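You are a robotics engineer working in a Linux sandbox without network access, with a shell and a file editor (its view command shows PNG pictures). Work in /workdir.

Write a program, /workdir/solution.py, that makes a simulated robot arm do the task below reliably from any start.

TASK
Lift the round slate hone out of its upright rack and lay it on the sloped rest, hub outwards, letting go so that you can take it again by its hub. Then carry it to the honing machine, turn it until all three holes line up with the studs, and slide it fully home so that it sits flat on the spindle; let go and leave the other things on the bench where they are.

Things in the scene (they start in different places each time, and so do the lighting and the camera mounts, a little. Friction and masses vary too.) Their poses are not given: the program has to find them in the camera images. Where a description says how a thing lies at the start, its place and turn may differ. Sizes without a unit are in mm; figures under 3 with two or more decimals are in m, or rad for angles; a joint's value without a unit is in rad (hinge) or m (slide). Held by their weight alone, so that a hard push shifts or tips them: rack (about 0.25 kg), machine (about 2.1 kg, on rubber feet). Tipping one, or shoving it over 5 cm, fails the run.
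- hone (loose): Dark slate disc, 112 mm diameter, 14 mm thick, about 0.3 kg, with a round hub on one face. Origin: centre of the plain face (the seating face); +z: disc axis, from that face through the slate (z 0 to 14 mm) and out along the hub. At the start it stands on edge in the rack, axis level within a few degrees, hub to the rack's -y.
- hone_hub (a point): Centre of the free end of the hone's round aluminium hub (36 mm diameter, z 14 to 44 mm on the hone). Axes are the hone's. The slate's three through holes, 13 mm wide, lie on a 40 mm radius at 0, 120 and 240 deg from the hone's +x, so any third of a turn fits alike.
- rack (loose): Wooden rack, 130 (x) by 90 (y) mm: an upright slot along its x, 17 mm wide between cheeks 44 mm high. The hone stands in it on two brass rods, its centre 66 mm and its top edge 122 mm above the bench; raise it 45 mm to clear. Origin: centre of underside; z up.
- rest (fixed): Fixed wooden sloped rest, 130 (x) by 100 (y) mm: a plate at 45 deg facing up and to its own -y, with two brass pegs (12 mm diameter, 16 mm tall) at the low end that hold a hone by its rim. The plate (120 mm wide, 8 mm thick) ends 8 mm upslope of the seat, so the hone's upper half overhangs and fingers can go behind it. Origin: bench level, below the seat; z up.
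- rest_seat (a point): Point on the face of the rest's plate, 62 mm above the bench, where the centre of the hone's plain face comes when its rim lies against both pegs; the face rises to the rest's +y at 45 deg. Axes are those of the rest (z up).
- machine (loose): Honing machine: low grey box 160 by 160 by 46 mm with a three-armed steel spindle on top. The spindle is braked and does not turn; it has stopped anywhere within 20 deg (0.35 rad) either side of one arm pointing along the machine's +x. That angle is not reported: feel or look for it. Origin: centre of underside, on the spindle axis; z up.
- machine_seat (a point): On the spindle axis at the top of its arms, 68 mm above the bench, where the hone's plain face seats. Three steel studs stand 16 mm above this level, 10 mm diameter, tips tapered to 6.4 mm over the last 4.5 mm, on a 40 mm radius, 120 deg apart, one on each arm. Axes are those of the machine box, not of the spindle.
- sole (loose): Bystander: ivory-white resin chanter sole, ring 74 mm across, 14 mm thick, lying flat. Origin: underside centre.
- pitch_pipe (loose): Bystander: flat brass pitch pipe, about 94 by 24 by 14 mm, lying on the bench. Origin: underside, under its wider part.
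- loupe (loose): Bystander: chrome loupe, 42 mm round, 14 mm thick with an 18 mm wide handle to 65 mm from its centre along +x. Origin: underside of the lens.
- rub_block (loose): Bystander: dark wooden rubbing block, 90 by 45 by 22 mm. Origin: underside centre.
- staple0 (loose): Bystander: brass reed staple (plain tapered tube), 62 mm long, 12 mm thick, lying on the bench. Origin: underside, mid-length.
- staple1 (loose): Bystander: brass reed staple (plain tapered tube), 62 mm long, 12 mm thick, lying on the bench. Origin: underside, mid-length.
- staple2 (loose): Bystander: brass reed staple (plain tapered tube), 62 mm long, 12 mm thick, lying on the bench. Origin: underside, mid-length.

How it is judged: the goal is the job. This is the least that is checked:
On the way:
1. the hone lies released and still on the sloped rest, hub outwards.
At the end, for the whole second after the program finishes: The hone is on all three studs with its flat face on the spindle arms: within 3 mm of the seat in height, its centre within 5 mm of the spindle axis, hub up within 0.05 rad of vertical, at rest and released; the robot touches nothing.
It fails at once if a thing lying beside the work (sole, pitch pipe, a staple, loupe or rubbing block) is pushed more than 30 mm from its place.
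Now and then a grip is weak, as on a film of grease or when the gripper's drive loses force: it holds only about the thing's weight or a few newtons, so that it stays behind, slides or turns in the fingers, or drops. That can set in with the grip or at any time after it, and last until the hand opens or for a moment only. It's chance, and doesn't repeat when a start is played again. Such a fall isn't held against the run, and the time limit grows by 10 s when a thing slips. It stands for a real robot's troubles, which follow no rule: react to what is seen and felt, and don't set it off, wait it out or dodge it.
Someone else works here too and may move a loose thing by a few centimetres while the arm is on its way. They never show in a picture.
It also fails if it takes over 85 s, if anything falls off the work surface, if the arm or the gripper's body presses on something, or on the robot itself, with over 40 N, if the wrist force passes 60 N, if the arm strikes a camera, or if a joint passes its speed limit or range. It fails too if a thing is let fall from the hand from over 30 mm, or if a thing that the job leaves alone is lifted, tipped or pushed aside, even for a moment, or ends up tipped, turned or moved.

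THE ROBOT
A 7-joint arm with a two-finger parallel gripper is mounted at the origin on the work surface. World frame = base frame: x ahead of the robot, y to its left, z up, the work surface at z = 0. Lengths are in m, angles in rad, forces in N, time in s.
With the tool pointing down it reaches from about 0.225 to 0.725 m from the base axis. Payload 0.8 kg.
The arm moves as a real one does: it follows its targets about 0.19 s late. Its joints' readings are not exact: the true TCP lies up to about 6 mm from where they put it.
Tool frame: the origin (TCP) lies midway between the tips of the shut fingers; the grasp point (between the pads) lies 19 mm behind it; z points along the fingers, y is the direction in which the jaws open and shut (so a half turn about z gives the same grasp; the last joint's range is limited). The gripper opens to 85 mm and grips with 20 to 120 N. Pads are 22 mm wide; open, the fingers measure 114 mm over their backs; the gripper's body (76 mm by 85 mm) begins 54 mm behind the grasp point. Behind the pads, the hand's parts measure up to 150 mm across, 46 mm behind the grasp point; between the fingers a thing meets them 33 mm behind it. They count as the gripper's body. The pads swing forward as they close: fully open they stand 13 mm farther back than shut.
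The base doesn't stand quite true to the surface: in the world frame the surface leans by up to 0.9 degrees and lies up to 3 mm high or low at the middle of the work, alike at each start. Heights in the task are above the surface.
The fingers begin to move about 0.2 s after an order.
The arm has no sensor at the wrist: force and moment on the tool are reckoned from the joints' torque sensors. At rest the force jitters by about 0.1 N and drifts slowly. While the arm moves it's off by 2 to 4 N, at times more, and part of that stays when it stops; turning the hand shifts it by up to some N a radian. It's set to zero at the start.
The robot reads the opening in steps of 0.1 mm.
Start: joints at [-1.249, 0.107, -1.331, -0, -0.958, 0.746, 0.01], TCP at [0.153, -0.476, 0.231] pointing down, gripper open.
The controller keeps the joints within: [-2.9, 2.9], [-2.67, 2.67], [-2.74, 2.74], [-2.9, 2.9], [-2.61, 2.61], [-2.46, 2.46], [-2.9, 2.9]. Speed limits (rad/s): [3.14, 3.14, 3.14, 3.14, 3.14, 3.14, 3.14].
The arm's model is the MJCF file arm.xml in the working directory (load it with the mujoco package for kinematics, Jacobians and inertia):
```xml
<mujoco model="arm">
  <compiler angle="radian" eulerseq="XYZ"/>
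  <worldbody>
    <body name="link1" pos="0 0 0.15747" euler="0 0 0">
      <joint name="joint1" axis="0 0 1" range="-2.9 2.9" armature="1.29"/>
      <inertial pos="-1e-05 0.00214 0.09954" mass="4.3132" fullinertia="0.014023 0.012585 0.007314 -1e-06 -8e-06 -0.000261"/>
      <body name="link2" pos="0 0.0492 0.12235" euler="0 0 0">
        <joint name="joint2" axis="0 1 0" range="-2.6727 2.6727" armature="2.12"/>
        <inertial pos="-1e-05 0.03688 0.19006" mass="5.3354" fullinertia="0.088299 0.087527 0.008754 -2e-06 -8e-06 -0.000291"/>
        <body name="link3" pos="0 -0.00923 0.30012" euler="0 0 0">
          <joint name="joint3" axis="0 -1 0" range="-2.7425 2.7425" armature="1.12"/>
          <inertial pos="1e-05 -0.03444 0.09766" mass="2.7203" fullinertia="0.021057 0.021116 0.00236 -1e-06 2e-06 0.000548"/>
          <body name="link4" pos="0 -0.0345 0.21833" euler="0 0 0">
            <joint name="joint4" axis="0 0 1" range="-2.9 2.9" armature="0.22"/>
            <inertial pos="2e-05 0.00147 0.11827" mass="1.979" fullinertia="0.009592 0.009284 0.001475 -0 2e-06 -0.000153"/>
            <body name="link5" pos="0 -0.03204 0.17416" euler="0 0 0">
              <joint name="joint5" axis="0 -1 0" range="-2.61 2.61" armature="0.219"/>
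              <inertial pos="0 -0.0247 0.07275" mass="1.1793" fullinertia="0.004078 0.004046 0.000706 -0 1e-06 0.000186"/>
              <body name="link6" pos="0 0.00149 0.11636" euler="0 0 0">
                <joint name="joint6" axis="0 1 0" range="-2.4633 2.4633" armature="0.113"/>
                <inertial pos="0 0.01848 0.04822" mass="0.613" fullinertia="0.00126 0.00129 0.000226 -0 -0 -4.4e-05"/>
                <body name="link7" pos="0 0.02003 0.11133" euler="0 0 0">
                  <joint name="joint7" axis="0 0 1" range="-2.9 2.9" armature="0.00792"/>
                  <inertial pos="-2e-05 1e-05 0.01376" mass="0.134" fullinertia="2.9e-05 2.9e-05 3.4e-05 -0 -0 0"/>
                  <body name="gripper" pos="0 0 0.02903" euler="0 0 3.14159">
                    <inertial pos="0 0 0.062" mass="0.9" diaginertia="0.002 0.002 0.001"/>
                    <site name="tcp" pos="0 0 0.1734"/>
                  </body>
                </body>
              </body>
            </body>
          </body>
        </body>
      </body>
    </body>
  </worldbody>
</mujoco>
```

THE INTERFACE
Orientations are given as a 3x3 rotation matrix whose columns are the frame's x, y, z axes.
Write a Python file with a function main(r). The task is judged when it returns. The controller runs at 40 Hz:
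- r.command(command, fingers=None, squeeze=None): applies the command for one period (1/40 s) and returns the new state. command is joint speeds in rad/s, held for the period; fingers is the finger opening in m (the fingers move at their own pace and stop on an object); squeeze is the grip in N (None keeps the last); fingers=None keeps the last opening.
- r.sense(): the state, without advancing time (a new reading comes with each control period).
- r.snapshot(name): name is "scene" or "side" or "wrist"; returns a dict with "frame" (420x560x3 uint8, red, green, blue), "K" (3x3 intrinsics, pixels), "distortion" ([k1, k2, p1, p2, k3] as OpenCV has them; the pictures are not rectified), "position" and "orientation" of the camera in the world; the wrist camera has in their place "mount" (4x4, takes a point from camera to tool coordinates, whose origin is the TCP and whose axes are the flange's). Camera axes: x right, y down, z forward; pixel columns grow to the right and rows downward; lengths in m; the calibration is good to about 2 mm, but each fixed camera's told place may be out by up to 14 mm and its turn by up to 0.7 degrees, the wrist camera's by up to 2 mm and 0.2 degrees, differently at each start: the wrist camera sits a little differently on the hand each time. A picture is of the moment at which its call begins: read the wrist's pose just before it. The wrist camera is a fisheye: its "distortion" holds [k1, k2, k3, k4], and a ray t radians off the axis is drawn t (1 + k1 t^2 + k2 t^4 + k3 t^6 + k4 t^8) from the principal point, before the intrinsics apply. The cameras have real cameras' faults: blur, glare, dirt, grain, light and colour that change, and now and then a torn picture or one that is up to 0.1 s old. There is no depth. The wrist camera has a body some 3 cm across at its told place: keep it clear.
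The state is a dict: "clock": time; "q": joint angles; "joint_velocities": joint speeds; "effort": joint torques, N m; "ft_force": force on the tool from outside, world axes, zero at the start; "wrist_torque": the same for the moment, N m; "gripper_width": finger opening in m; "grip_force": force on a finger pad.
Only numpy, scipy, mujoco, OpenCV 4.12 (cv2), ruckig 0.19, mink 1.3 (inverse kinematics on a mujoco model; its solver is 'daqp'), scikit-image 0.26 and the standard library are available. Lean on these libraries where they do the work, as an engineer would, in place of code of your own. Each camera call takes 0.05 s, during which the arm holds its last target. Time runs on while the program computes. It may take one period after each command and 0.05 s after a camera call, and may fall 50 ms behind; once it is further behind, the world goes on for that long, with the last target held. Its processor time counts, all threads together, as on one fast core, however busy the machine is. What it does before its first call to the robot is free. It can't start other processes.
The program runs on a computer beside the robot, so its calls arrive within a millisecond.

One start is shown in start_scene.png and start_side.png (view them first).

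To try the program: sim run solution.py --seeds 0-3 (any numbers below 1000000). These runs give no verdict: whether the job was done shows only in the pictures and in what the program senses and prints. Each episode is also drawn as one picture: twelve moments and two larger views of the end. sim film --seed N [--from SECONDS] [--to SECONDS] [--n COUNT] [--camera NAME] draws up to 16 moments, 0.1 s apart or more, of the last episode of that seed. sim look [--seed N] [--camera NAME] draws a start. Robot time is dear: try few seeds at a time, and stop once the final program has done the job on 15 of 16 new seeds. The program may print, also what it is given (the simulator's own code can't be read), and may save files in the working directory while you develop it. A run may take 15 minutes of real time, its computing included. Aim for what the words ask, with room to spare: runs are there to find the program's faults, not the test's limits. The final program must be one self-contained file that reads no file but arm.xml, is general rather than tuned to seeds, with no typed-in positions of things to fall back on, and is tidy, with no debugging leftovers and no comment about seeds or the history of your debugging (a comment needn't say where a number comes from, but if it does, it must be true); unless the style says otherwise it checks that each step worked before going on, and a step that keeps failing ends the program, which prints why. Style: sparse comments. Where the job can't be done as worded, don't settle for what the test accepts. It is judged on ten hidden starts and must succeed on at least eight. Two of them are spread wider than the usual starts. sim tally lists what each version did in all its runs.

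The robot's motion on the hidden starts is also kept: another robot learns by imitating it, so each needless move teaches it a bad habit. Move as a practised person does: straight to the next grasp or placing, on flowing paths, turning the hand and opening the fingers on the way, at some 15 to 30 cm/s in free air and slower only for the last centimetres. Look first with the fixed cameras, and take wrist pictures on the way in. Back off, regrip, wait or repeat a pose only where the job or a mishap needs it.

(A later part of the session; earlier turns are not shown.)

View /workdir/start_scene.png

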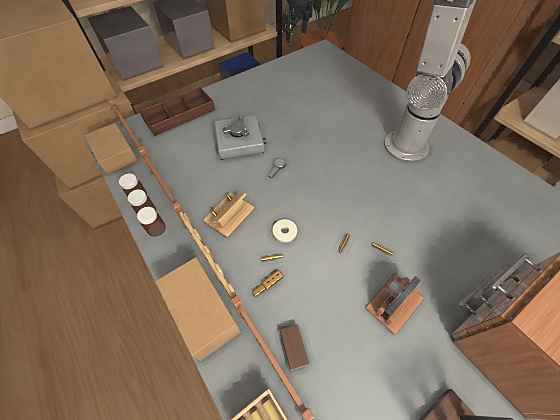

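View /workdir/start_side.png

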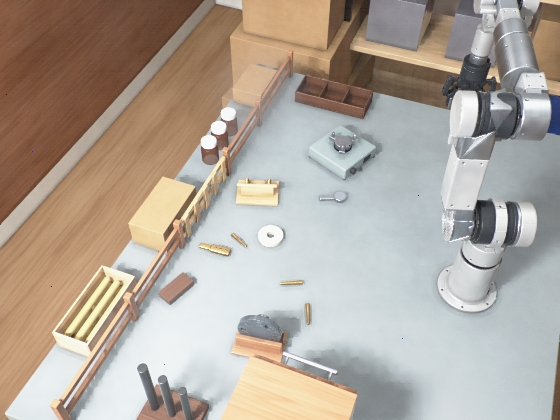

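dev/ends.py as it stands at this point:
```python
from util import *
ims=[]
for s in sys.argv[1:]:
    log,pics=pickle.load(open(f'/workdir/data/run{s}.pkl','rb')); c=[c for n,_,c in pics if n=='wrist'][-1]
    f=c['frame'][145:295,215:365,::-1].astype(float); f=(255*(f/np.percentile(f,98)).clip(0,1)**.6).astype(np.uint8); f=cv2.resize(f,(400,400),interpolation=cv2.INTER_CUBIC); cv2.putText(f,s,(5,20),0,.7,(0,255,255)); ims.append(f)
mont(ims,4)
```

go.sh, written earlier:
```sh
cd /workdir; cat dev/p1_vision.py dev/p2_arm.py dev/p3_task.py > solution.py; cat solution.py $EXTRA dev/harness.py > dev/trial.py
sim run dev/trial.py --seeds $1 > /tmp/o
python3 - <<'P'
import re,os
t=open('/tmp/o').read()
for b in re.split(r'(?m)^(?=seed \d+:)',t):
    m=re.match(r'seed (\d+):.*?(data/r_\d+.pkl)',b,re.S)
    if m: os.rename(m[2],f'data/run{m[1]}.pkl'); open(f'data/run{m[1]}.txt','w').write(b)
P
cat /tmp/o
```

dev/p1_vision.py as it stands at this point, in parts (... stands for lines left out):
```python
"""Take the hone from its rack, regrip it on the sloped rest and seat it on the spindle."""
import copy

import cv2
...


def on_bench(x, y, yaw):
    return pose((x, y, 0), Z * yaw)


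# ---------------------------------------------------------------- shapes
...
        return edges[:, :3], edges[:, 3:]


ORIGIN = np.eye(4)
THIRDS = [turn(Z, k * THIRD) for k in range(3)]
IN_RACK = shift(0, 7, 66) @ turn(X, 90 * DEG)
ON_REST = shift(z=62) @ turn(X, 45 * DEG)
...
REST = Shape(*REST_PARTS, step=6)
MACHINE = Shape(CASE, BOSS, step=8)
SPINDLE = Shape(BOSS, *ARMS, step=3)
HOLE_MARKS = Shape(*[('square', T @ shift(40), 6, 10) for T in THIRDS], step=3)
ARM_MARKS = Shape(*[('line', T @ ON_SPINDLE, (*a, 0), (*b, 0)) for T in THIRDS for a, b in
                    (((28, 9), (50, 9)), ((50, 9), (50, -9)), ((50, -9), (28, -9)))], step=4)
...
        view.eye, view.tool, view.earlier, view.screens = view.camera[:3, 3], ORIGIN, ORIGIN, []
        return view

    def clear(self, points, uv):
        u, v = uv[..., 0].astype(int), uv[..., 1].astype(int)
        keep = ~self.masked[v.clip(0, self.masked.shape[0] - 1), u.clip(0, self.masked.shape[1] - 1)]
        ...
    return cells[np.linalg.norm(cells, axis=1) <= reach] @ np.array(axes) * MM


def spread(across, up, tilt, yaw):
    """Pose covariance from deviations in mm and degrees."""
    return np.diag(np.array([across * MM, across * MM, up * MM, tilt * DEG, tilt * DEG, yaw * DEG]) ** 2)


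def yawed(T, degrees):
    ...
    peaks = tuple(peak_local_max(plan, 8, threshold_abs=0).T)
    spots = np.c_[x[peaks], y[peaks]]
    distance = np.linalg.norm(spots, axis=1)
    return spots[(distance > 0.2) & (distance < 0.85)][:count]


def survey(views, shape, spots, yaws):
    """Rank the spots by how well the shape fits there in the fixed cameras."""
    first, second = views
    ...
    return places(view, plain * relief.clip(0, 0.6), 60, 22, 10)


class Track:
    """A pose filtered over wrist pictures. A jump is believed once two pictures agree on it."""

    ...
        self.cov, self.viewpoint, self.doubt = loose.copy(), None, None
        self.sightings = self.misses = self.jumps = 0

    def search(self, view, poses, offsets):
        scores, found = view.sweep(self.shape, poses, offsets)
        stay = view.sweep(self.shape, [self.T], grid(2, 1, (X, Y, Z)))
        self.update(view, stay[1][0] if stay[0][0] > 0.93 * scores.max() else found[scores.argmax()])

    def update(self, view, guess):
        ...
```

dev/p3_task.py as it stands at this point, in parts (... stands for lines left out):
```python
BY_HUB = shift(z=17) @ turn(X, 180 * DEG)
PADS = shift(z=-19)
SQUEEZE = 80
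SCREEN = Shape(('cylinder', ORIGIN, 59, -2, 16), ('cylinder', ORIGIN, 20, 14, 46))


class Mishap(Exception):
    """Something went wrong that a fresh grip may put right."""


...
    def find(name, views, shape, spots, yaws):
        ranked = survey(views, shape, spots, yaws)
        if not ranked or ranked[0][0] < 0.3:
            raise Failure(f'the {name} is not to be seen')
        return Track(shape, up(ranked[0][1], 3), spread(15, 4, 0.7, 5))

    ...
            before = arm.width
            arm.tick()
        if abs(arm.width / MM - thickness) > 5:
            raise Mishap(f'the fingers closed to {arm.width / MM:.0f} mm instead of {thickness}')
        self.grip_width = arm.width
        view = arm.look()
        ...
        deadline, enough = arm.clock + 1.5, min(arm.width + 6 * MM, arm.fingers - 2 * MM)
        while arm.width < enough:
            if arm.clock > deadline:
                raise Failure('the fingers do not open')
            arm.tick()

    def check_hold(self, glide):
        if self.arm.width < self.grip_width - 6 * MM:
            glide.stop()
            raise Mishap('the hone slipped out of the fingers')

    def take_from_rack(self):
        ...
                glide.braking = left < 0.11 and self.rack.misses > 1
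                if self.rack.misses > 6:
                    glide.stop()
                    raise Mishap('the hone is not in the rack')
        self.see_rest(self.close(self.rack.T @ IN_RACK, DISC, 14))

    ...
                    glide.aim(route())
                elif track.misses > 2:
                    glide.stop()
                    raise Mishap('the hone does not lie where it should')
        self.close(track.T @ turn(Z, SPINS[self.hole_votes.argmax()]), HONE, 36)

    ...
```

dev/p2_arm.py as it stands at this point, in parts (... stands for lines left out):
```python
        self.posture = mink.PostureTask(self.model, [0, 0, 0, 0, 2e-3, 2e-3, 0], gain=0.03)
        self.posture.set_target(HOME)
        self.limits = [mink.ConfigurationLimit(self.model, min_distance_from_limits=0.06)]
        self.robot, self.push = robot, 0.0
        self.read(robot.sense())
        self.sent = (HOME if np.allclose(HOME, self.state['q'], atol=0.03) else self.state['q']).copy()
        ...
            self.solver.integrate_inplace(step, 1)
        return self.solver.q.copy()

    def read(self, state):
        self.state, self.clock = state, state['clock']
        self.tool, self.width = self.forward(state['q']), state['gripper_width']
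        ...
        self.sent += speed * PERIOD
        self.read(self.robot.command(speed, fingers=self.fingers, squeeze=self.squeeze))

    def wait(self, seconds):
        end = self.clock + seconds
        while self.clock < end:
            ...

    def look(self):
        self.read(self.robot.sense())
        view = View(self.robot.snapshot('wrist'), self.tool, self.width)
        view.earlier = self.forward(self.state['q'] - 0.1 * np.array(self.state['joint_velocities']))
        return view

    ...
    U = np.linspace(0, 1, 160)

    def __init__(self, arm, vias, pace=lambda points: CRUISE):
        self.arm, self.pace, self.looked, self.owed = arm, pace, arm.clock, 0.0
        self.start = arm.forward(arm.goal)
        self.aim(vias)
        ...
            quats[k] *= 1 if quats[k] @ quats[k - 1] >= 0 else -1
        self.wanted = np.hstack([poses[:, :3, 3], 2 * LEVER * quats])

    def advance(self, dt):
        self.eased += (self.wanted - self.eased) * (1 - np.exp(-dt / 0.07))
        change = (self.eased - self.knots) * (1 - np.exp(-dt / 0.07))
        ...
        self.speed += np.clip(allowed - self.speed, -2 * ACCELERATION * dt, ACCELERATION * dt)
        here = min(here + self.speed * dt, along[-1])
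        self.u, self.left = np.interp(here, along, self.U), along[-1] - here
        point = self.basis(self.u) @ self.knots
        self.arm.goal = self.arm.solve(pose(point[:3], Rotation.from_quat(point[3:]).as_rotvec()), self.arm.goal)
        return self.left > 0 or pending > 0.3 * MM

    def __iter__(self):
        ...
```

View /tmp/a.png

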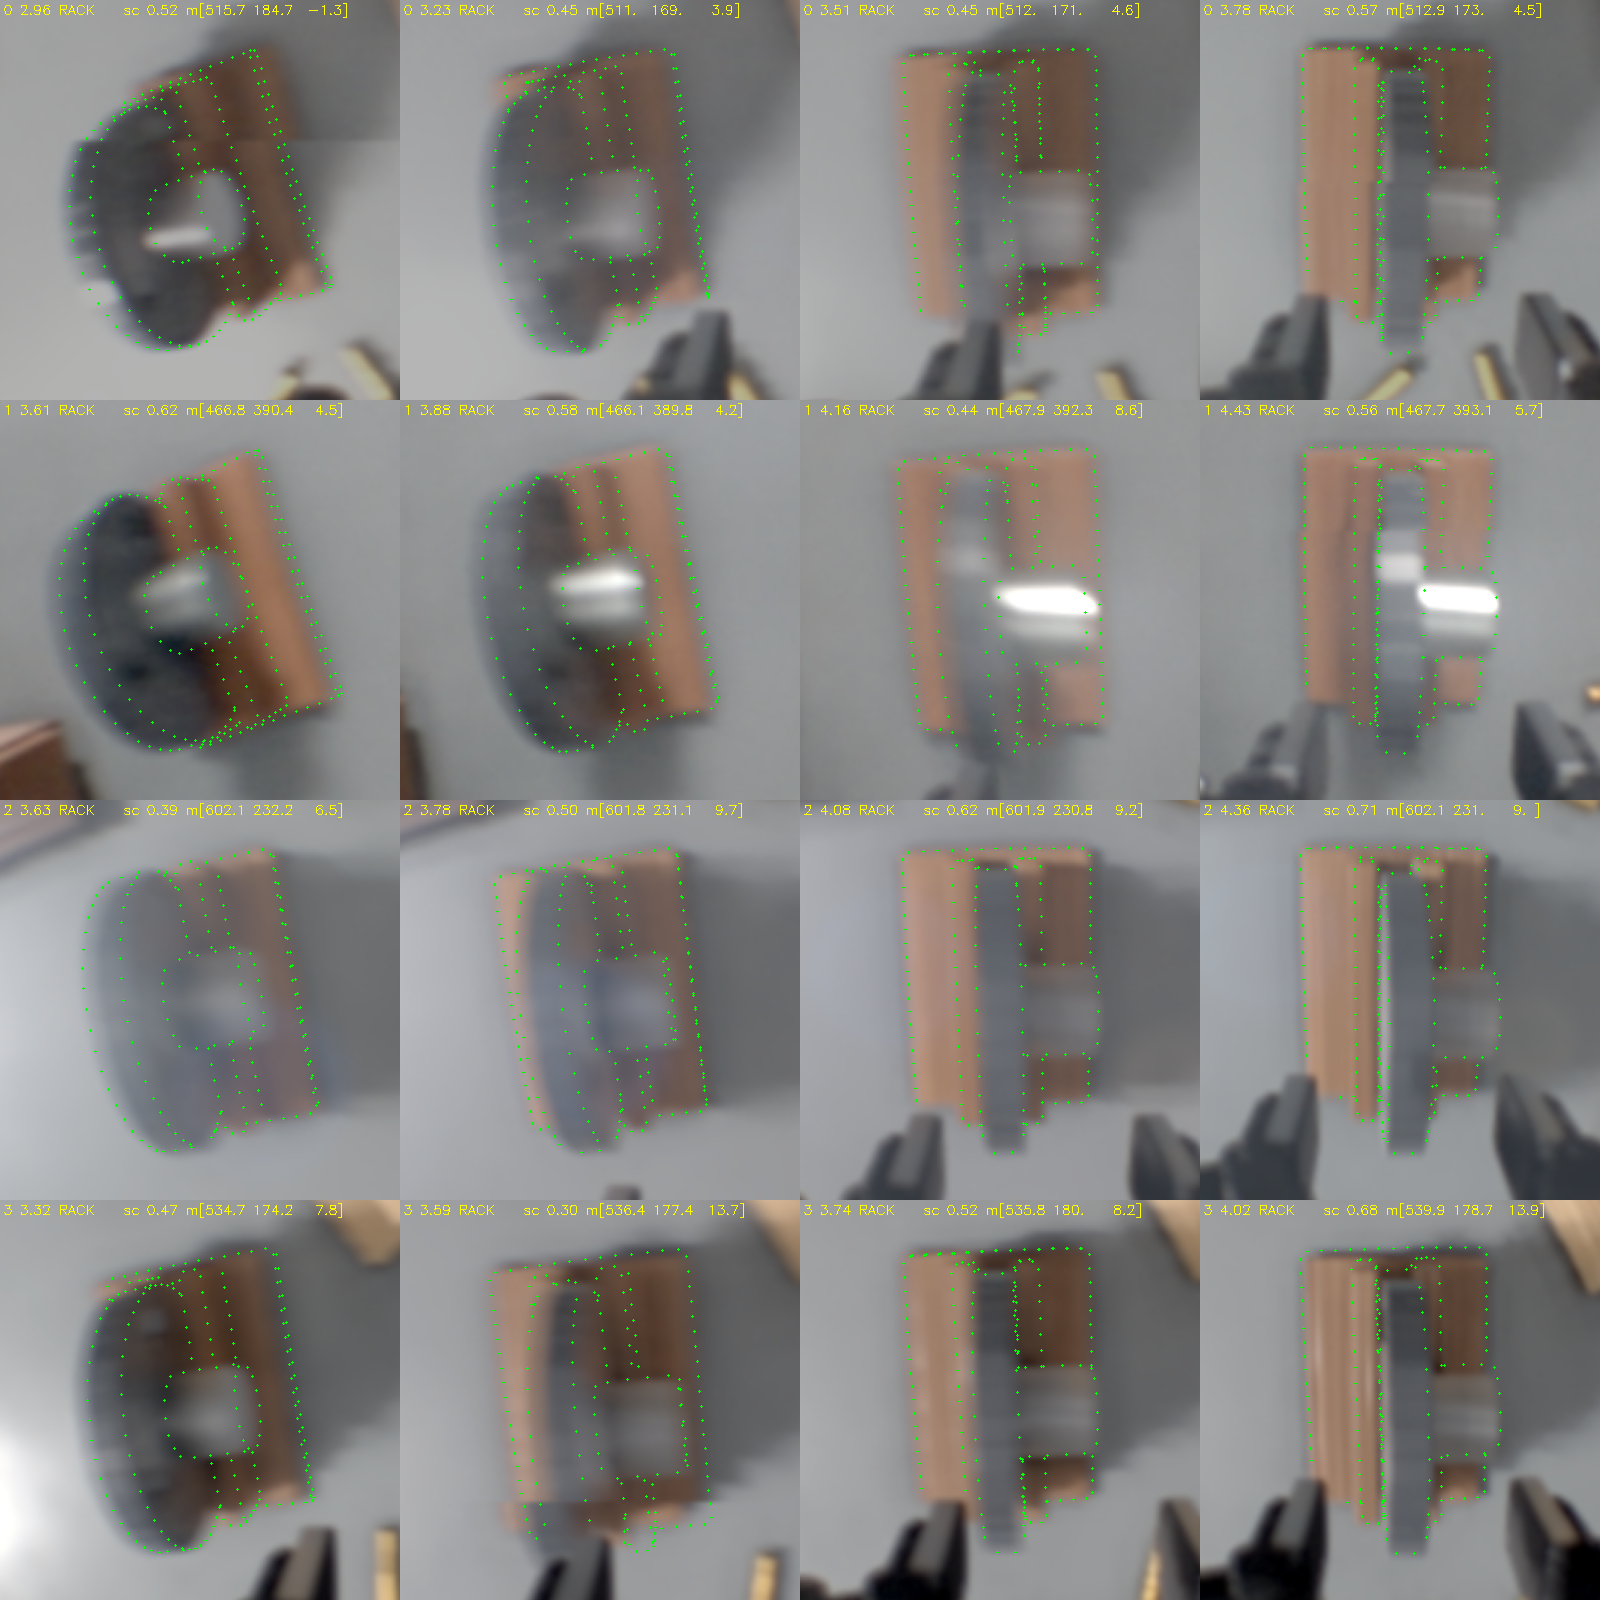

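```bash
cd /workdir; export OMP_NUM_THREADS=1 OPENBLAS_NUM_THREADS=1
cat > dev/ed.py <<'E'
class Ed:
    def __init__(s,f): s.f=f; s.s=open(f).read()
    def __call__(s,a,b):
        assert a in s.s,a
        s.s=s.s.replace(a,b); open(s.f,'w').write(s.s)
    def between(s,a,b,new):
        i=s.s.index(a); j=s.s.index(b,i) if b else len(s.s); s.s=s.s[:i]+new+s.s[j:]; open(s.f,'w').write(s.s)
V,A,T=(Ed('/workdir/dev/'+f) for f in('p1_vision.py','p2_arm.py','p3_task.py'))
E
PYTHONPATH=dev python3 - <<'E'
from ed import *
V("""    return pose((x, y, 0), Z * yaw)
""",'''    return BENCH @ pose((x, y, 0), Z * yaw)


def up(T, height):
    return shift(z=height) @ T


def apart(A, B):
    """Horizontal distance in mm."""
    return norm(A[:2, 3] - B[:2, 3]) / MM


def lean(A, B):
    """Angle between the z axes in degrees."""
    return np.arccos(np.clip(A[:3, 2] @ B[:3, 2], -1, 1)) / DEG


def near(A, B, distance, angle):
    return norm(A[:3, 3] - B[:3, 3]) < distance * MM and lean(A, B) < angle


ORIGIN = np.eye(4)
BENCH = pose((0, 0, 0), (0.2 * DEG, -0.7 * DEG, 0))  # the surface, as the wrist camera finds it
''')
V("ORIGIN = np.eye(4)\nTHIRDS","THIRDS")
V("HOLE_MARKS =","SCREEN = Shape(('cylinder', ORIGIN, 59, -2, 16), ('cylinder', ORIGIN, 20, 14, 46))\nHOLE_MARKS =")
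V("    def clear(self","""    def frames(self, point):
        return bool(np.all(np.abs(self.project(point) - (280, 210)) < (255, 185)))

    def clear(self""")
V('''def spread(across, up, tilt, yaw):
    """Pose covariance from deviations in mm and degrees."""
    return np.diag(np.array([across * MM, across * MM, up * MM, tilt * DEG, tilt * DEG, yaw * DEG]) ** 2)
''','''def spread(across, along, tilt, yaw, axes=ORIGIN):
    """Pose covariance from deviations in mm and degrees, relative to the z axis of `axes`."""
    root = np.kron(np.eye(2), axes[:3, :3]) * [across * MM, across * MM, along * MM, tilt * DEG, tilt * DEG, yaw * DEG]
    return root @ root.T
''')
V("""    def search(self, view, poses, offsets):
""","""    def search(self, view, poses, offsets):
        if not view.frames(apply(self.T, self.shape.edges[:, :3].mean(0))):
            return
""")
V("def survey(views, shape, spots, yaws):","def survey(views, shape, spots, yaws):")
V("class Track:",'''def slate_map(view):
    red, green, blue = cv2.split(cv2.blur(view.image, (3, 3)))
    return ((0.9 - green) / 0.3).clip(0, 1) * (red - blue < 0.1 * (red + blue)) * ~view.masked


def lying_poses(spot):
    """The hone at every attitude, its lowest point on the bench."""
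    for tilt in np.arange(0, 181, 18) * DEG:
        height = max(56 * np.sin(tilt) + 7 * abs(np.cos(tilt)), 18 * np.sin(tilt) - 37 * np.cos(tilt))
        for yaw in np.linspace(0, 2 * np.pi, max(1, round(16 * np.sin(tilt))), endpoint=False):
            yield on_bench(*spot, yaw) @ shift(z=height) @ turn(X, tilt) @ shift(z=-7)


def rate_hone(view, T):
    """Edge agreement, discounted where the disc would not look like slate."""
    angles = np.linspace(0, 2 * np.pi, 36, endpoint=False)[:, None]
    ring = apply(T, (48 * (np.cos(angles) * X + np.sin(angles) * Y) + 7 * Z) * MM)
    slate = sample(slate_map(view), view.project(ring)[None]) > 0.1
    return view.score(DISC, T) * (0.5 + 0.5 * slate.mean())


def hunt_hone(view, others, likely):
    """Find the hone wherever it lies in `view`, with a second opinion from the other views."""
    rough = [(1, view.sweep(DISC, [T], grid(12, 2))[1][0]) for T in likely]
    for spot in places(view, slate_map(view), 30, 30, 5):
        ray = view.eye - np.append(spot, 0)
        offsets = np.vstack([grid(55, 5) + ray / ray[2] * rise * MM for rise in (0, 20, 45, 75)])
        scores, found = view.sweep(DISC, list(lying_poses(spot)), offsets, 60)
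        rough += [(scores[k], found[k]) for k in np.argsort(-scores)[:6]]
    ranked = []
    for _, T in sorted(rough, key=lambda c: -c[0])[:18]:
        for _ in range(2):
            T = view.fit(DISC, T, spread(10, 10, 10, 0.1, T))[0]
        backing = [rate_hone(other, other.sweep(DISC, [T], grid(36, 2))[1][0]) for other in others]
        ranked.append((0.7 * rate_hone(view, T) + 0.3 * max(backing), T))
    return max(ranked, key=lambda c: c[0])


class Track:''')
V("(distance > 0.2) & (distance < 0.85)","(distance > 0.2) & (distance < 0.85)")

A("""        view = View(self.robot.snapshot('wrist'), self.tool, self.width)
""","""        shot = self.robot.snapshot('wrist')
        view = View(dict(shot, mount=self.trim @ shot['mount']), self.tool, self.width)
""")
A("self.robot, self.push = robot, 0.0","self.robot, self.push, self.trim = robot, 0.0, ORIGIN")
A("""        point = self.basis(self.u) @ self.knots
        self.arm.goal = self.arm.solve(pose(point[:3], Rotation.from_quat(point[3:]).as_rotvec()), self.arm.goal)
""","""        wanted = self.at(self.u)
        self.arm.goal = self.arm.solve(wanted, self.arm.goal)
        if self.arm.shortfall(wanted, self.arm.goal) > 8 * MM:
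            raise Failure('the path leaves the reach of the arm')
""")
A("    def advance(self",'''    def at(self, u):
        point = self.basis(u) @ self.knots
        return pose(point[:3], Rotation.from_quat(point[3:]).as_rotvec())

    def cost(self):
        """Joint travel over the whole path; infinite where the arm cannot follow."""
        q, travel = self.arm.goal, 0.0
        for T in map(self.at, np.linspace(0, 1, 5 * len(self.knots))):
            q, before = self.arm.solve(T, q, 3), q
            travel += norm(q - before)
            if self.arm.shortfall(T, q) > 2 * MM:
                return np.inf
        return travel

    def advance(self''')
A("    def read(self","""    def shortfall(self, T, q):
        return norm(minus(T, self.forward(q)) * (1, 1, 1, LEVER, LEVER, LEVER))

    def read(self""")
A("    def wait(self","""    def ease_off(self):
        self.goal = self.solve(up(self.tool, 0.5), self.goal)

    def wait(self""")
A("self.arm, self.pace, self.looked, self.owed = arm, pace, arm.clock, 0.0","self.arm, self.pace, self.looked, self.owed = arm, pace, arm.clock, 0.0")
E
cat > dev/p3_task.py <<'E'


# ---------------------------------------------------------------- the job

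BY_RIM = shift(0, 26, 7) @ turn(X, 90 * DEG)
BY_HUB = shift(z=17) @ turn(X, 180 * DEG)
PADS = shift(z=-19)
SQUEEZE = 80


class Mishap(Exception):
    """Something went wrong that a fresh grip may put right."""


def facing(place, grip, direction):
    """The tool's pose at `grip`, turned about the axis of `place` so that its x best follows `direction`."""
    return place @ turn(Z, heading(direction @ place[:3, :3]) - heading(grip[:3, 0])) @ grip


def level(angle):
    return np.array([np.cos(angle), np.sin(angle), 0])


def slowing(distance, speed):
    return lambda points: np.where(np.linalg.norm(points - points[-1], axis=1) < distance * MM, speed, CRUISE)


class Job:
    def __init__(self, robot):
        self.arm = Arm(robot)
        views = self.arm.look_fixed()
        wood = wood_spots(views[0])
        self.rest = self.find('rest', views, REST, wood, range(-80, 81, 10))
        wood = [spot for spot in wood if norm(spot - self.rest.T[:2, 3]) > 0.07]
        self.rack = self.find('rack', views, RACK, wood, range(-80, 81, 10))
        self.machine = self.find('machine', views, MACHINE, steel_spots(views[0]), range(-45, 45, 9))
        self.arm_votes, self.hole_votes = np.zeros((2, len(SPINS)))
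        self.spindle = self.held = None
        self.rested = self.by_hub = False

    @staticmethod
    def find(name, views, shape, spots, yaws):
        ranked = survey(views, shape, spots, yaws)
        if not ranked or ranked[0][0] < 0.3:
            raise Failure(f'the {name} is not to be seen')
        return Track(shape, ranked[0][1], spread(15, 3, 0.4, 5), least=0.35)

    # Looking

    def see_rack(self, view):
        self.rack.search(view, yawed(self.rack.T, range(-15, 16, 5)), grid(60, 3))

    def see_rest(self, view):
        self.rest.search(view, yawed(self.rest.T, (-3, 0, 3)), grid(15 if self.rest.sightings > 1 else 35, 2.5))

    def see_machine(self, view):
        before = self.machine.sightings
        self.machine.search(view, yawed(self.machine.T, range(-12, 13, 4)), grid(60, 3))
        if self.machine.sightings > before:
            scores = view.spin_scores(ARM_MARKS, self.machine.T, 3)
            self.arm_votes += scores / norm(view.eye - self.machine.T[:3, 3]) ** 2

    def rough_spindle(self):
        return self.machine.T @ turn(Z, SPINS[self.arm_votes.argmax()])

    def spindle_seat(self):
        return (self.spindle.T if self.spindle else self.rough_spindle()) @ ON_SPINDLE

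    def see_spindle(self, view):
        guess = self.rough_spindle()
        guess = on_bench(*guess[:2, 3], heading(guess[:3, 0]))
        if self.spindle:
            twist = wrap(heading(guess[:3, 0]) - heading(self.spindle.T[:3, 0]), THIRD)
            if apart(guess, self.spindle.T) > 8 or abs(twist) > 10 * DEG:
                self.spindle = None
        if 60 < apart(view.tool, guess) < 125:
            self.spindle = self.spindle or Track(SPINDLE, guess, spread(4, 2, 0.2, 4), least=0.28)
            self.spindle.search(view, yawed(self.spindle.T, (-2, 0, 2)), grid(7, 1))

    def see_held(self, view):
        """Follow the hone in the fingers, and screen off what it hides."""
        held, close_up = self.held, view.from_hand()
        swings = (-14, -7, 0, 7, 14) if self.by_hub else (0,)
        guesses = [PADS @ turn(Y, angle * DEG) @ inv(PADS) @ held.T for angle in swings]
        if self.by_hub:
            self.hole_votes = 0.8 * self.hole_votes + close_up.spin_scores(HOLE_MARKS, held.T, 2)
            if abs(SPINS[self.hole_votes.argmax()]) > 7 * DEG:
                held.T = self.turned_to_holes(held.T)
                guesses = [held.T]
        held.search(close_up, guesses, grid(24, 2, (X, Z)))
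        view.screens = [(SCREEN, view.tool @ held.T)]

    def turned_to_holes(self, hone):
        best = self.hole_votes.argmax()
        self.hole_votes = np.roll(self.hole_votes, len(SPINS) // 2 - best)
        return hone @ turn(Z, SPINS[best])

    # Gripping

    def close(self, hone, by_hub):
        arm, thickness = self.arm, 36 if by_hub else 14
        arm.fingers, arm.squeeze = 0.0, SQUEEZE
        deadline, before = arm.clock + 1.2, np.inf
        while arm.clock < deadline and (arm.width > (thickness + 3) * MM or before - arm.width > 0.3 * MM
                                        or arm.state['grip_force'] < SQUEEZE / 3):
            before = arm.width
            arm.tick()
        self.last_seen = hone
        if abs(arm.width / MM - thickness) > 5:
            raise Mishap(f'the fingers closed to {arm.width / MM:.0f} mm instead of {thickness}')
        if arm.state['grip_force'] < SQUEEZE / 3:
            raise Mishap('the grip is weak')
        self.grip_width, self.by_hub = arm.width, by_hub
        view = arm.look()
        held = inv(view.tool) @ hone
        self.held = Track(HONE if by_hub else DISC, held, spread(4, 4, 1.5, 4 if by_hub else 0.1, held), least=0.35)
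        self.held.search(view.from_hand(), [held], grid(6, 1.5, (X, Y, Z)))
        if not by_hub:
            self.see_rest(view)
            # The slate is now midway between the jaws: any offset seen is the camera's.
            trim = shift(y=np.clip(-apply(self.held.T, 7 * MM * Z)[1] / MM, -2, 2) * 0.7)
            arm.trim, self.held.T = trim @ arm.trim, trim @ self.held.T
        self.gripped = self.held.T

    def release(self, opening):
        arm = self.arm
        arm.fingers = opening * MM
        deadline, enough = arm.clock + 2, min(arm.width + 4 * MM, arm.fingers - 2 * MM)
        while arm.width < enough:
            if arm.clock > deadline:
                raise Failure('the fingers do not open')
            arm.tick()

    def take_from_rack(self):
        arm, rack = self.arm, self.rack
        passed = self.machine.sightings > 0

        def route():
            return [up(rack.T @ IN_RACK @ BY_RIM, height) for height in (105, 30, 0)]

        arm.fingers, rack.sightings, rack.misses = 48 * MM, 0, 0
        glide = Glide(arm, route(), slowing(45, 0.12))
        for left in glide:
            if left > 0.26:
                ahead = unit(rack.T[:2, 3] - arm.tool[:2, 3])
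                if not passed and (self.machine.T[:2, 3] - arm.tool[:2, 3]) @ ahead < 0.05:
                    self.see_machine(glide.look())
                    passed = True
            elif (left > 0.015 or glide.braking) and glide.due(0.12 if rack.misses else 0.25):
                self.see_rack(glide.look())
                glide.aim(route())
                glide.braking = left < 0.11 and rack.misses > 1
                if rack.misses > 7:
                    glide.stop()
                    self.last_seen = rack.T @ IN_RACK
                    raise Mishap('the hone is not in the rack')
        self.close(rack.T @ IN_RACK, by_hub=False)

    def take(self, hone, grasp, by_hub, lead_in=()):
        """Come in along the fingers to `grasp`, correcting it as the camera sees the hone."""
        arm, grip = self.arm, inv(hone) @ grasp
        track = Track(DISC, hone, spread(5, 5, 2, 0.1, hone), least=0.35)
        self.last_seen, self.hole_votes = hone, np.zeros(len(SPINS))

        def route():
            return [*lead_in] + [track.T @ grip @ shift(z=-back) for back in (80, 28, 0)]

        glide = Glide(arm, route(), slowing(40, 0.12))
        for left in glide:
            if lean(arm.tool, grasp) > 55:
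                continue
            arm.fingers = (66 if by_hub else 44) * MM
            if (left > 0.01 or glide.braking) and glide.due(0.12 if track.misses else 0.25):
                view = glide.look()
                track.search(view, [track.T], grid(30, 2, arm.tool[:3, :2].T))
                glide.braking = left < 0.08 and track.misses > 1
                if not track.misses:
                    self.hole_votes += view.spin_scores(HOLE_MARKS, track.T, 2)
                    glide.aim(route())
                elif track.misses > 6:
                    glide.stop()
                    raise Mishap('the hone does not lie where it should')
        self.rested |= near(track.T, self.rest.T @ ON_REST, 12, 6)
        self.close(self.turned_to_holes(track.T) if by_hub else track.T, by_hub)

    def hub_grasp(self, hone, angle=0):
        return facing(hone, BY_HUB, level(self.course(hone) + (15 + angle) * DEG))

    def course(self, start):
        """Heading from `start` to the machine, kept to what the last joint can follow."""
        outward = heading(self.machine.T[:2, 3])
        way = (self.machine.T - start)[:2, 3] if apart(self.machine.T, start) > 60 else self.arm.tool[:2, 0]
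        return outward + np.clip(wrap(heading(way) - outward), -100 * DEG, 75 * DEG)

    def retake_on_rest(self):
        arm, seat = self.arm, self.rest.T @ ON_REST
        start, grasp, vias = arm.forward(arm.goal), self.hub_grasp(seat), []
        if self.by_hub:
            Glide(arm, [start @ shift(z=-70)]).run()
        else:
            swing = minus(grasp, start)[3:]
            for place, share in (((0, 55, 7), 0), ((0, 85, 10), 0.05), ((0, 70, 75), 0.5)):
                vias.append(plus(start, np.r_[(seat @ shift(*place) - start)[:3, 3], share * swing]))
        self.take(seat, grasp, True, vias)

    # Placing

    def carry(self, glide, zone, force):
        """Run a glide with the hone in hand; over its last `zone` mm a push of `force` N ends it."""
        arm = self.arm
        self.touched = False
        for left in itertools.chain(glide, (arm.tick() or 0 for _ in range(8))):
            if arm.width < self.grip_width - 6 * MM:
                glide.stop()
                raise Mishap('the hone slipped out of the fingers')
            self.last_seen = arm.tool @ self.held.T
            if left > zone * MM:
                self.unloaded += 0.1 * (arm.push - self.unloaded)
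            if arm.push - self.unloaded > (force if left <= zone * MM else 15):
                self.touched = True
                arm.ease_off()
                return
            yield left

    def sag(self):
        """How far the hone has slid in the fingers, in mm."""
        return norm(self.held.T[:3, 3] - self.gripped[:3, 3]) / MM + lean(self.held.T, self.gripped)

    def lift(self, start, least):
        """Height to rise by so that the hone passes over whatever stands on the bench."""
        return max(least, (self.rest.T[2, 3] - (start @ self.gripped)[2, 3]) / MM + 62 + least) + self.sag()

    def lay_on_rest(self):
        arm = self.arm
        for _ in range(3):
            start, self.unloaded = arm.forward(arm.goal), arm.push

            def route():
                seat = self.rest.T @ ON_REST @ shift(y=2)
                way = level(self.course(seat)) if self.by_hub else seat[:3, 0] * np.sign(self.held.T[1, 2])
                goal, rise = facing(seat, inv(self.held.T), way), self.lift(start, 85)
                return [up(start, rise - 50), up(start, rise)] + [up(goal, height) for height in (80, 25, -8)]

            glide = Glide(arm, route(), slowing(13, CREEP))
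            for left in self.carry(glide, 11, 5.5):
                if left > 0.015 and glide.due(0.25):
                    view = glide.look()
                    self.see_held(view)
                    self.see_rest(view)
                    glide.aim(route())
            if near(arm.tool @ self.held.T, self.rest.T @ ON_REST, 11, 6):
                return self.release(66 if self.by_hub else 40)
        raise Failure('the hone will not go down on the rest')

    def come_over_studs(self):
        """Carry the hone in, turning it to the studs, and lower it until it meets something."""
        arm = self.arm
        start, self.unloaded, self.spindle = arm.forward(arm.goal), arm.push, None
        course = self.course(start)
        ahead = level(course + 10 * DEG)

        def route():
            nonlocal ahead
            goal = max((self.spindle_seat() @ T @ inv(self.held.T) for T in THIRDS), key=lambda G: G[:3, 0] @ ahead)
            ahead = unit(ahead + 0.2 * goal[:3, 0])
            rise = self.lift(start, 55)
            run_in = [(max(135, 0.6 * apart(start, goal)), 50), (100, 42), (0, 42), (0, 20), (0, -10)]
            return [up(start, rise - 35), up(start, rise)] + [
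                up(pose(-back * MM * level(course)) @ goal, height) for back, height in run_in]

        def pace(points):
            # The slow stretch is the last from which the camera sees past the hone.
            away = np.linalg.norm(points[:, :2] - points[-1, :2], axis=1) / MM
            away = np.maximum.accumulate(away[::-1])[::-1]
            low = (away < 5) & (points[:, 2] - points[-1, 2] < 31 * MM)
            return np.select([low, away < 70, away < 110], [CREEP, 0.1, 0.08], CRUISE)

        glide = Glide(arm, route(), pace)
        for left in self.carry(glide, 28, 8):
            if left > 0.033 and glide.due(0.15 if left < 0.17 else 0.25):
                view = glide.look()
                self.see_held(view)
                self.see_machine(view)
                self.see_spindle(view)
                glide.aim(route())
            if left < 0.06 and not (self.spindle and self.spindle.sightings):
                glide.stop()
                return False
        return True

    def gap(self):
        """Height of the hone's face above its seat, in mm."""
        return (inv(self.spindle_seat()) @ self.arm.tool @ self.held.T)[2, 3] / MM

    def feel_for_studs(self):
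        """Circle and twist under a light push until the holes drop on, then go on down."""
        arm = self.arm
        centre, began, sink = arm.tool, arm.clock, 2.0
        while arm.clock < began + 4 and arm.tool[2, 3] > centre[2, 3] - 4 * MM:
            t = arm.clock - began
            size = min(1, 0.25 + t / 2.5) * min(1, t / 0.2)
            sink += np.clip(2 * (6 - arm.push + self.unloaded), -20, 12) * PERIOD
            wander = np.r_[4.5 * MM * size * level(7 * t) - sink * MM * Z, 6 * DEG * size * np.sin(4.3 * t) * Z]
            arm.goal = arm.solve(plus(centre, wander), arm.goal)
            arm.tick()
        arm.ease_off()
        for _ in self.carry(Glide(arm, [up(arm.tool, -self.gap() - 8)], lambda points: CREEP), 50, 9):
            pass

    def seat_on_spindle(self):
        arm = self.arm
        for _ in range(3):
            if not self.come_over_studs() or apart(arm.tool @ self.held.T, self.spindle_seat()) > 8:
                continue
            if self.gap() > 7:
                self.feel_for_studs()
            if self.gap() <= 7:
                return self.let_go_and_check()
        raise Failure('the holes will not go over the studs')

    def let_go_and_check(self):
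        arm, seat = self.arm, self.spindle_seat()
        self.release(66)
        Glide(arm, [arm.tool @ shift(z=-60)]).run()
        for _ in range(3):
            arm.wait(0.15)
            view = arm.look()
            guess = view.sweep(DISC, [seat], grid(20, 2, (X, Y, Z)))[1][0]
            hone, _, score = view.fit(DISC, guess, spread(10, 10, 5, 0.1))
            if score > 0.4 and near(hone, seat, 9, 4):
                return
        raise Mishap('the hone does not sit flat on the spindle')

    # Recovering

    def find_hone(self):
        arm = self.arm
        self.release(66 if self.by_hub else 48)
        start = arm.forward(arm.goal)
        yaw = heading(start[:3, 0])
        for _ in range(2):
            place = self.last_seen[:3, 3] * (1, 1, 0) - 0.03 * level(yaw) + 0.19 * Z
            clear = [start @ shift(z=-50)] if arm.tool[2, 3] < 0.15 else []
            Glide(arm, clear + [pose(place, yaw * Z) @ turn(X, np.pi)]).run()
            fixed = arm.look_fixed()
            view = arm.look()
            likely = [self.rack.T @ IN_RACK, self.rest.T @ ON_REST, self.spindle_seat(), up(self.spindle_seat(), 16)]
            score, hone = hunt_hone(view, fixed, likely)
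            if score > 0.45 and apart(hone, arm.tool) < 200:
                return hone
            self.last_seen = hone if score > 0.45 else hunt_hone(fixed[0], fixed[1:], likely)[1]
            yaw = heading(self.last_seen[:2, 3])
        raise Mishap('the hone is not to be found')

    def take_again(self):
        """Look for the hone and take it however it lies."""
        arm, hone = self.arm, self.find_hone()
        if near(hone, self.rack.T @ IN_RACK, 40, 20):
            return self.take_from_rack()
        tilt = lean(hone, BENCH)
        if tilt > 160:
            raise Failure('the hone stands on its hub, where the fingers cannot get at it')
        by_hub = tilt < 58
        if by_hub:
            grasps = [self.hub_grasp(hone, angle) for angle in (0, 45, -45)]
        else:
            top = hone @ turn(Z, heading(Z @ hone[:3, :3]) - 90 * DEG)
            grasps = yawed(top @ BY_RIM, (0, 180))

        def cost(grasp):
            onward = [] if by_hub else [up(grasp, 100), up(self.rest.T @ ON_REST @ inv(top) @ grasp, 30)]
            return Glide(arm, [grasp @ shift(z=-80), grasp, grasp] + onward).cost()

        costs = [cost(grasp) for grasp in grasps]
        if min(costs) == np.inf:
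            raise Failure('the hone lies out of reach')
        self.take(hone, grasps[np.argmin(costs)], by_hub)

    def run(self):
        take = self.take_from_rack
        for _ in range(6):
            try:
                take()
                for _ in range(3):
                    if self.rested and self.by_hub:
                        return self.seat_on_spindle()
                    self.lay_on_rest()
                    self.retake_on_rest()
                raise Mishap('the hone does not settle on the rest')
            except Mishap as mishap:
                print(f'{self.arm.clock:.1f} s: {mishap}')
                take = self.take_again
        raise Failure('too many mishaps')


def main(r):
    try:
        Job(r).run()
        print('The hone sits on the spindle.')
    except Failure as failure:
        print(f'Stopped: {failure}.')
E
sed -i 's/^import copy$/import copy\nimport itertools/' dev/p1_vision.py
bash dev/go.sh 4-11 | grep -v -E "drawn|data/r_|printed"; python3 dev/ends.py 4 5 6 7 8 9 10 11
```

View /tmp/a.png

```text
seed 4: ran (18.54 s, 0.32 s of it while the program computed)
  peaks (forces smoothed over 0.04 s; joint_speed as a share of its limit): {'wrist_N': 12.1, 'joint_speed': 0.36}
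    8.6 release 1.2 4.3 1.1 -0.1 -0.2 0.1 True
    16.1 release 0.8 -0.7 1.9 -0.1 -0.1 -0.0 True
    The hone sits on the spindle.
seed 5: ran (18.6 s, 0.3 s of it while the program computed)
  peaks (forces smoothed over 0.04 s; joint_speed as a share of its limit): {'wrist_N': 11.58, 'joint_speed': 0.46}
    9.1 release 0.6 2.4 -1.1 -0.0 -0.2 0.0 True
    16.2 release 0.7 -0.0 2.1 -0.1 -0.1 -0.0 True
    The hone sits on the spindle.
seed 6: ran (18.22 s, 0.33 s of it while the program computed)
  peaks (forces smoothed over 0.04 s; joint_speed as a share of its limit): {'wrist_N': 12.88, 'joint_speed': 0.38}
    8.2 release 1.2 2.6 -0.9 -0.0 -0.3 0.1 True
    15.8 release 1.3 -1.1 2.5 -0.2 -0.2 -0.0 True
    The hone sits on the spindle.
seed 7: ran (17.97 s, 0.3 s of it while the program computed)
  peaks (forces smoothed over 0.04 s; joint_speed as a share of its limit): {'wrist_N': 11.57, 'joint_speed': 0.5}
    8.2 release 1.8 4.9 1.1 -0.1 -0.2 0.2 True
    15.6 release 1.3 -1.5 2.2 -0.2 -0.2 -0.0 True
    The hone sits on the spindle.
seed 8: ran (18.88 s, 0.28 s of it while the program computed)
  peaks (forces smoothed over 0.04 s; joint_speed as a share of its limit): {'wrist_N': 9.77, 'joint_speed': 0.45}; upsets: ['machine was moved 16 mm at 14.0 s']
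    9.1 release 1.1 1.1 -1.4 -0.1 -0.3 0.1 True
    16.5 release 1.3 -0.2 2.5 -0.1 -0.2 -0.0 True
    The hone sits on the spindle.
seed 9: ran (18.92 s, 0.32 s of it while the program computed)
  peaks (forces smoothed over 0.04 s; joint_speed as a share of its limit): {'wrist_N': 9.52, 'joint_speed': 0.48}; upsets: ['machine was moved 22 mm at 13.9 s']
    8.6 release 0.7 5.4 1.5 -0.0 -0.2 -0.0 True
    16.5 release 1.1 -1.0 1.9 -0.2 -0.2 0.0 True
    The hone sits on the spindle.
seed 10: ran (18.42 s, 0.3 s of it while the program computed)
  peaks (forces smoothed over 0.04 s; joint_speed as a share of its limit): {'wrist_N': 10.34, 'joint_speed': 0.4}
    8.2 release 0.8 3.5 -0.1 0.0 -0.1 -0.0 True
    16.0 release 0.6 -0.7 0.8 -0.1 -0.1 -0.0 True
    The hone sits on the spindle.
seed 11: ran (18.64 s, 0.34 s of it while the program computed)
  peaks (forces smoothed over 0.04 s; joint_speed as a share of its limit): {'wrist_N': 10.71, 'joint_speed': 0.39}
    9.0 release 0.7 1.3 -1.5 -0.1 -0.2 -0.0 True
    16.2 release 0.8 -1.4 1.3 -0.2 -0.1 -0.0 True
    The hone sits on the spindle.
8 run
```

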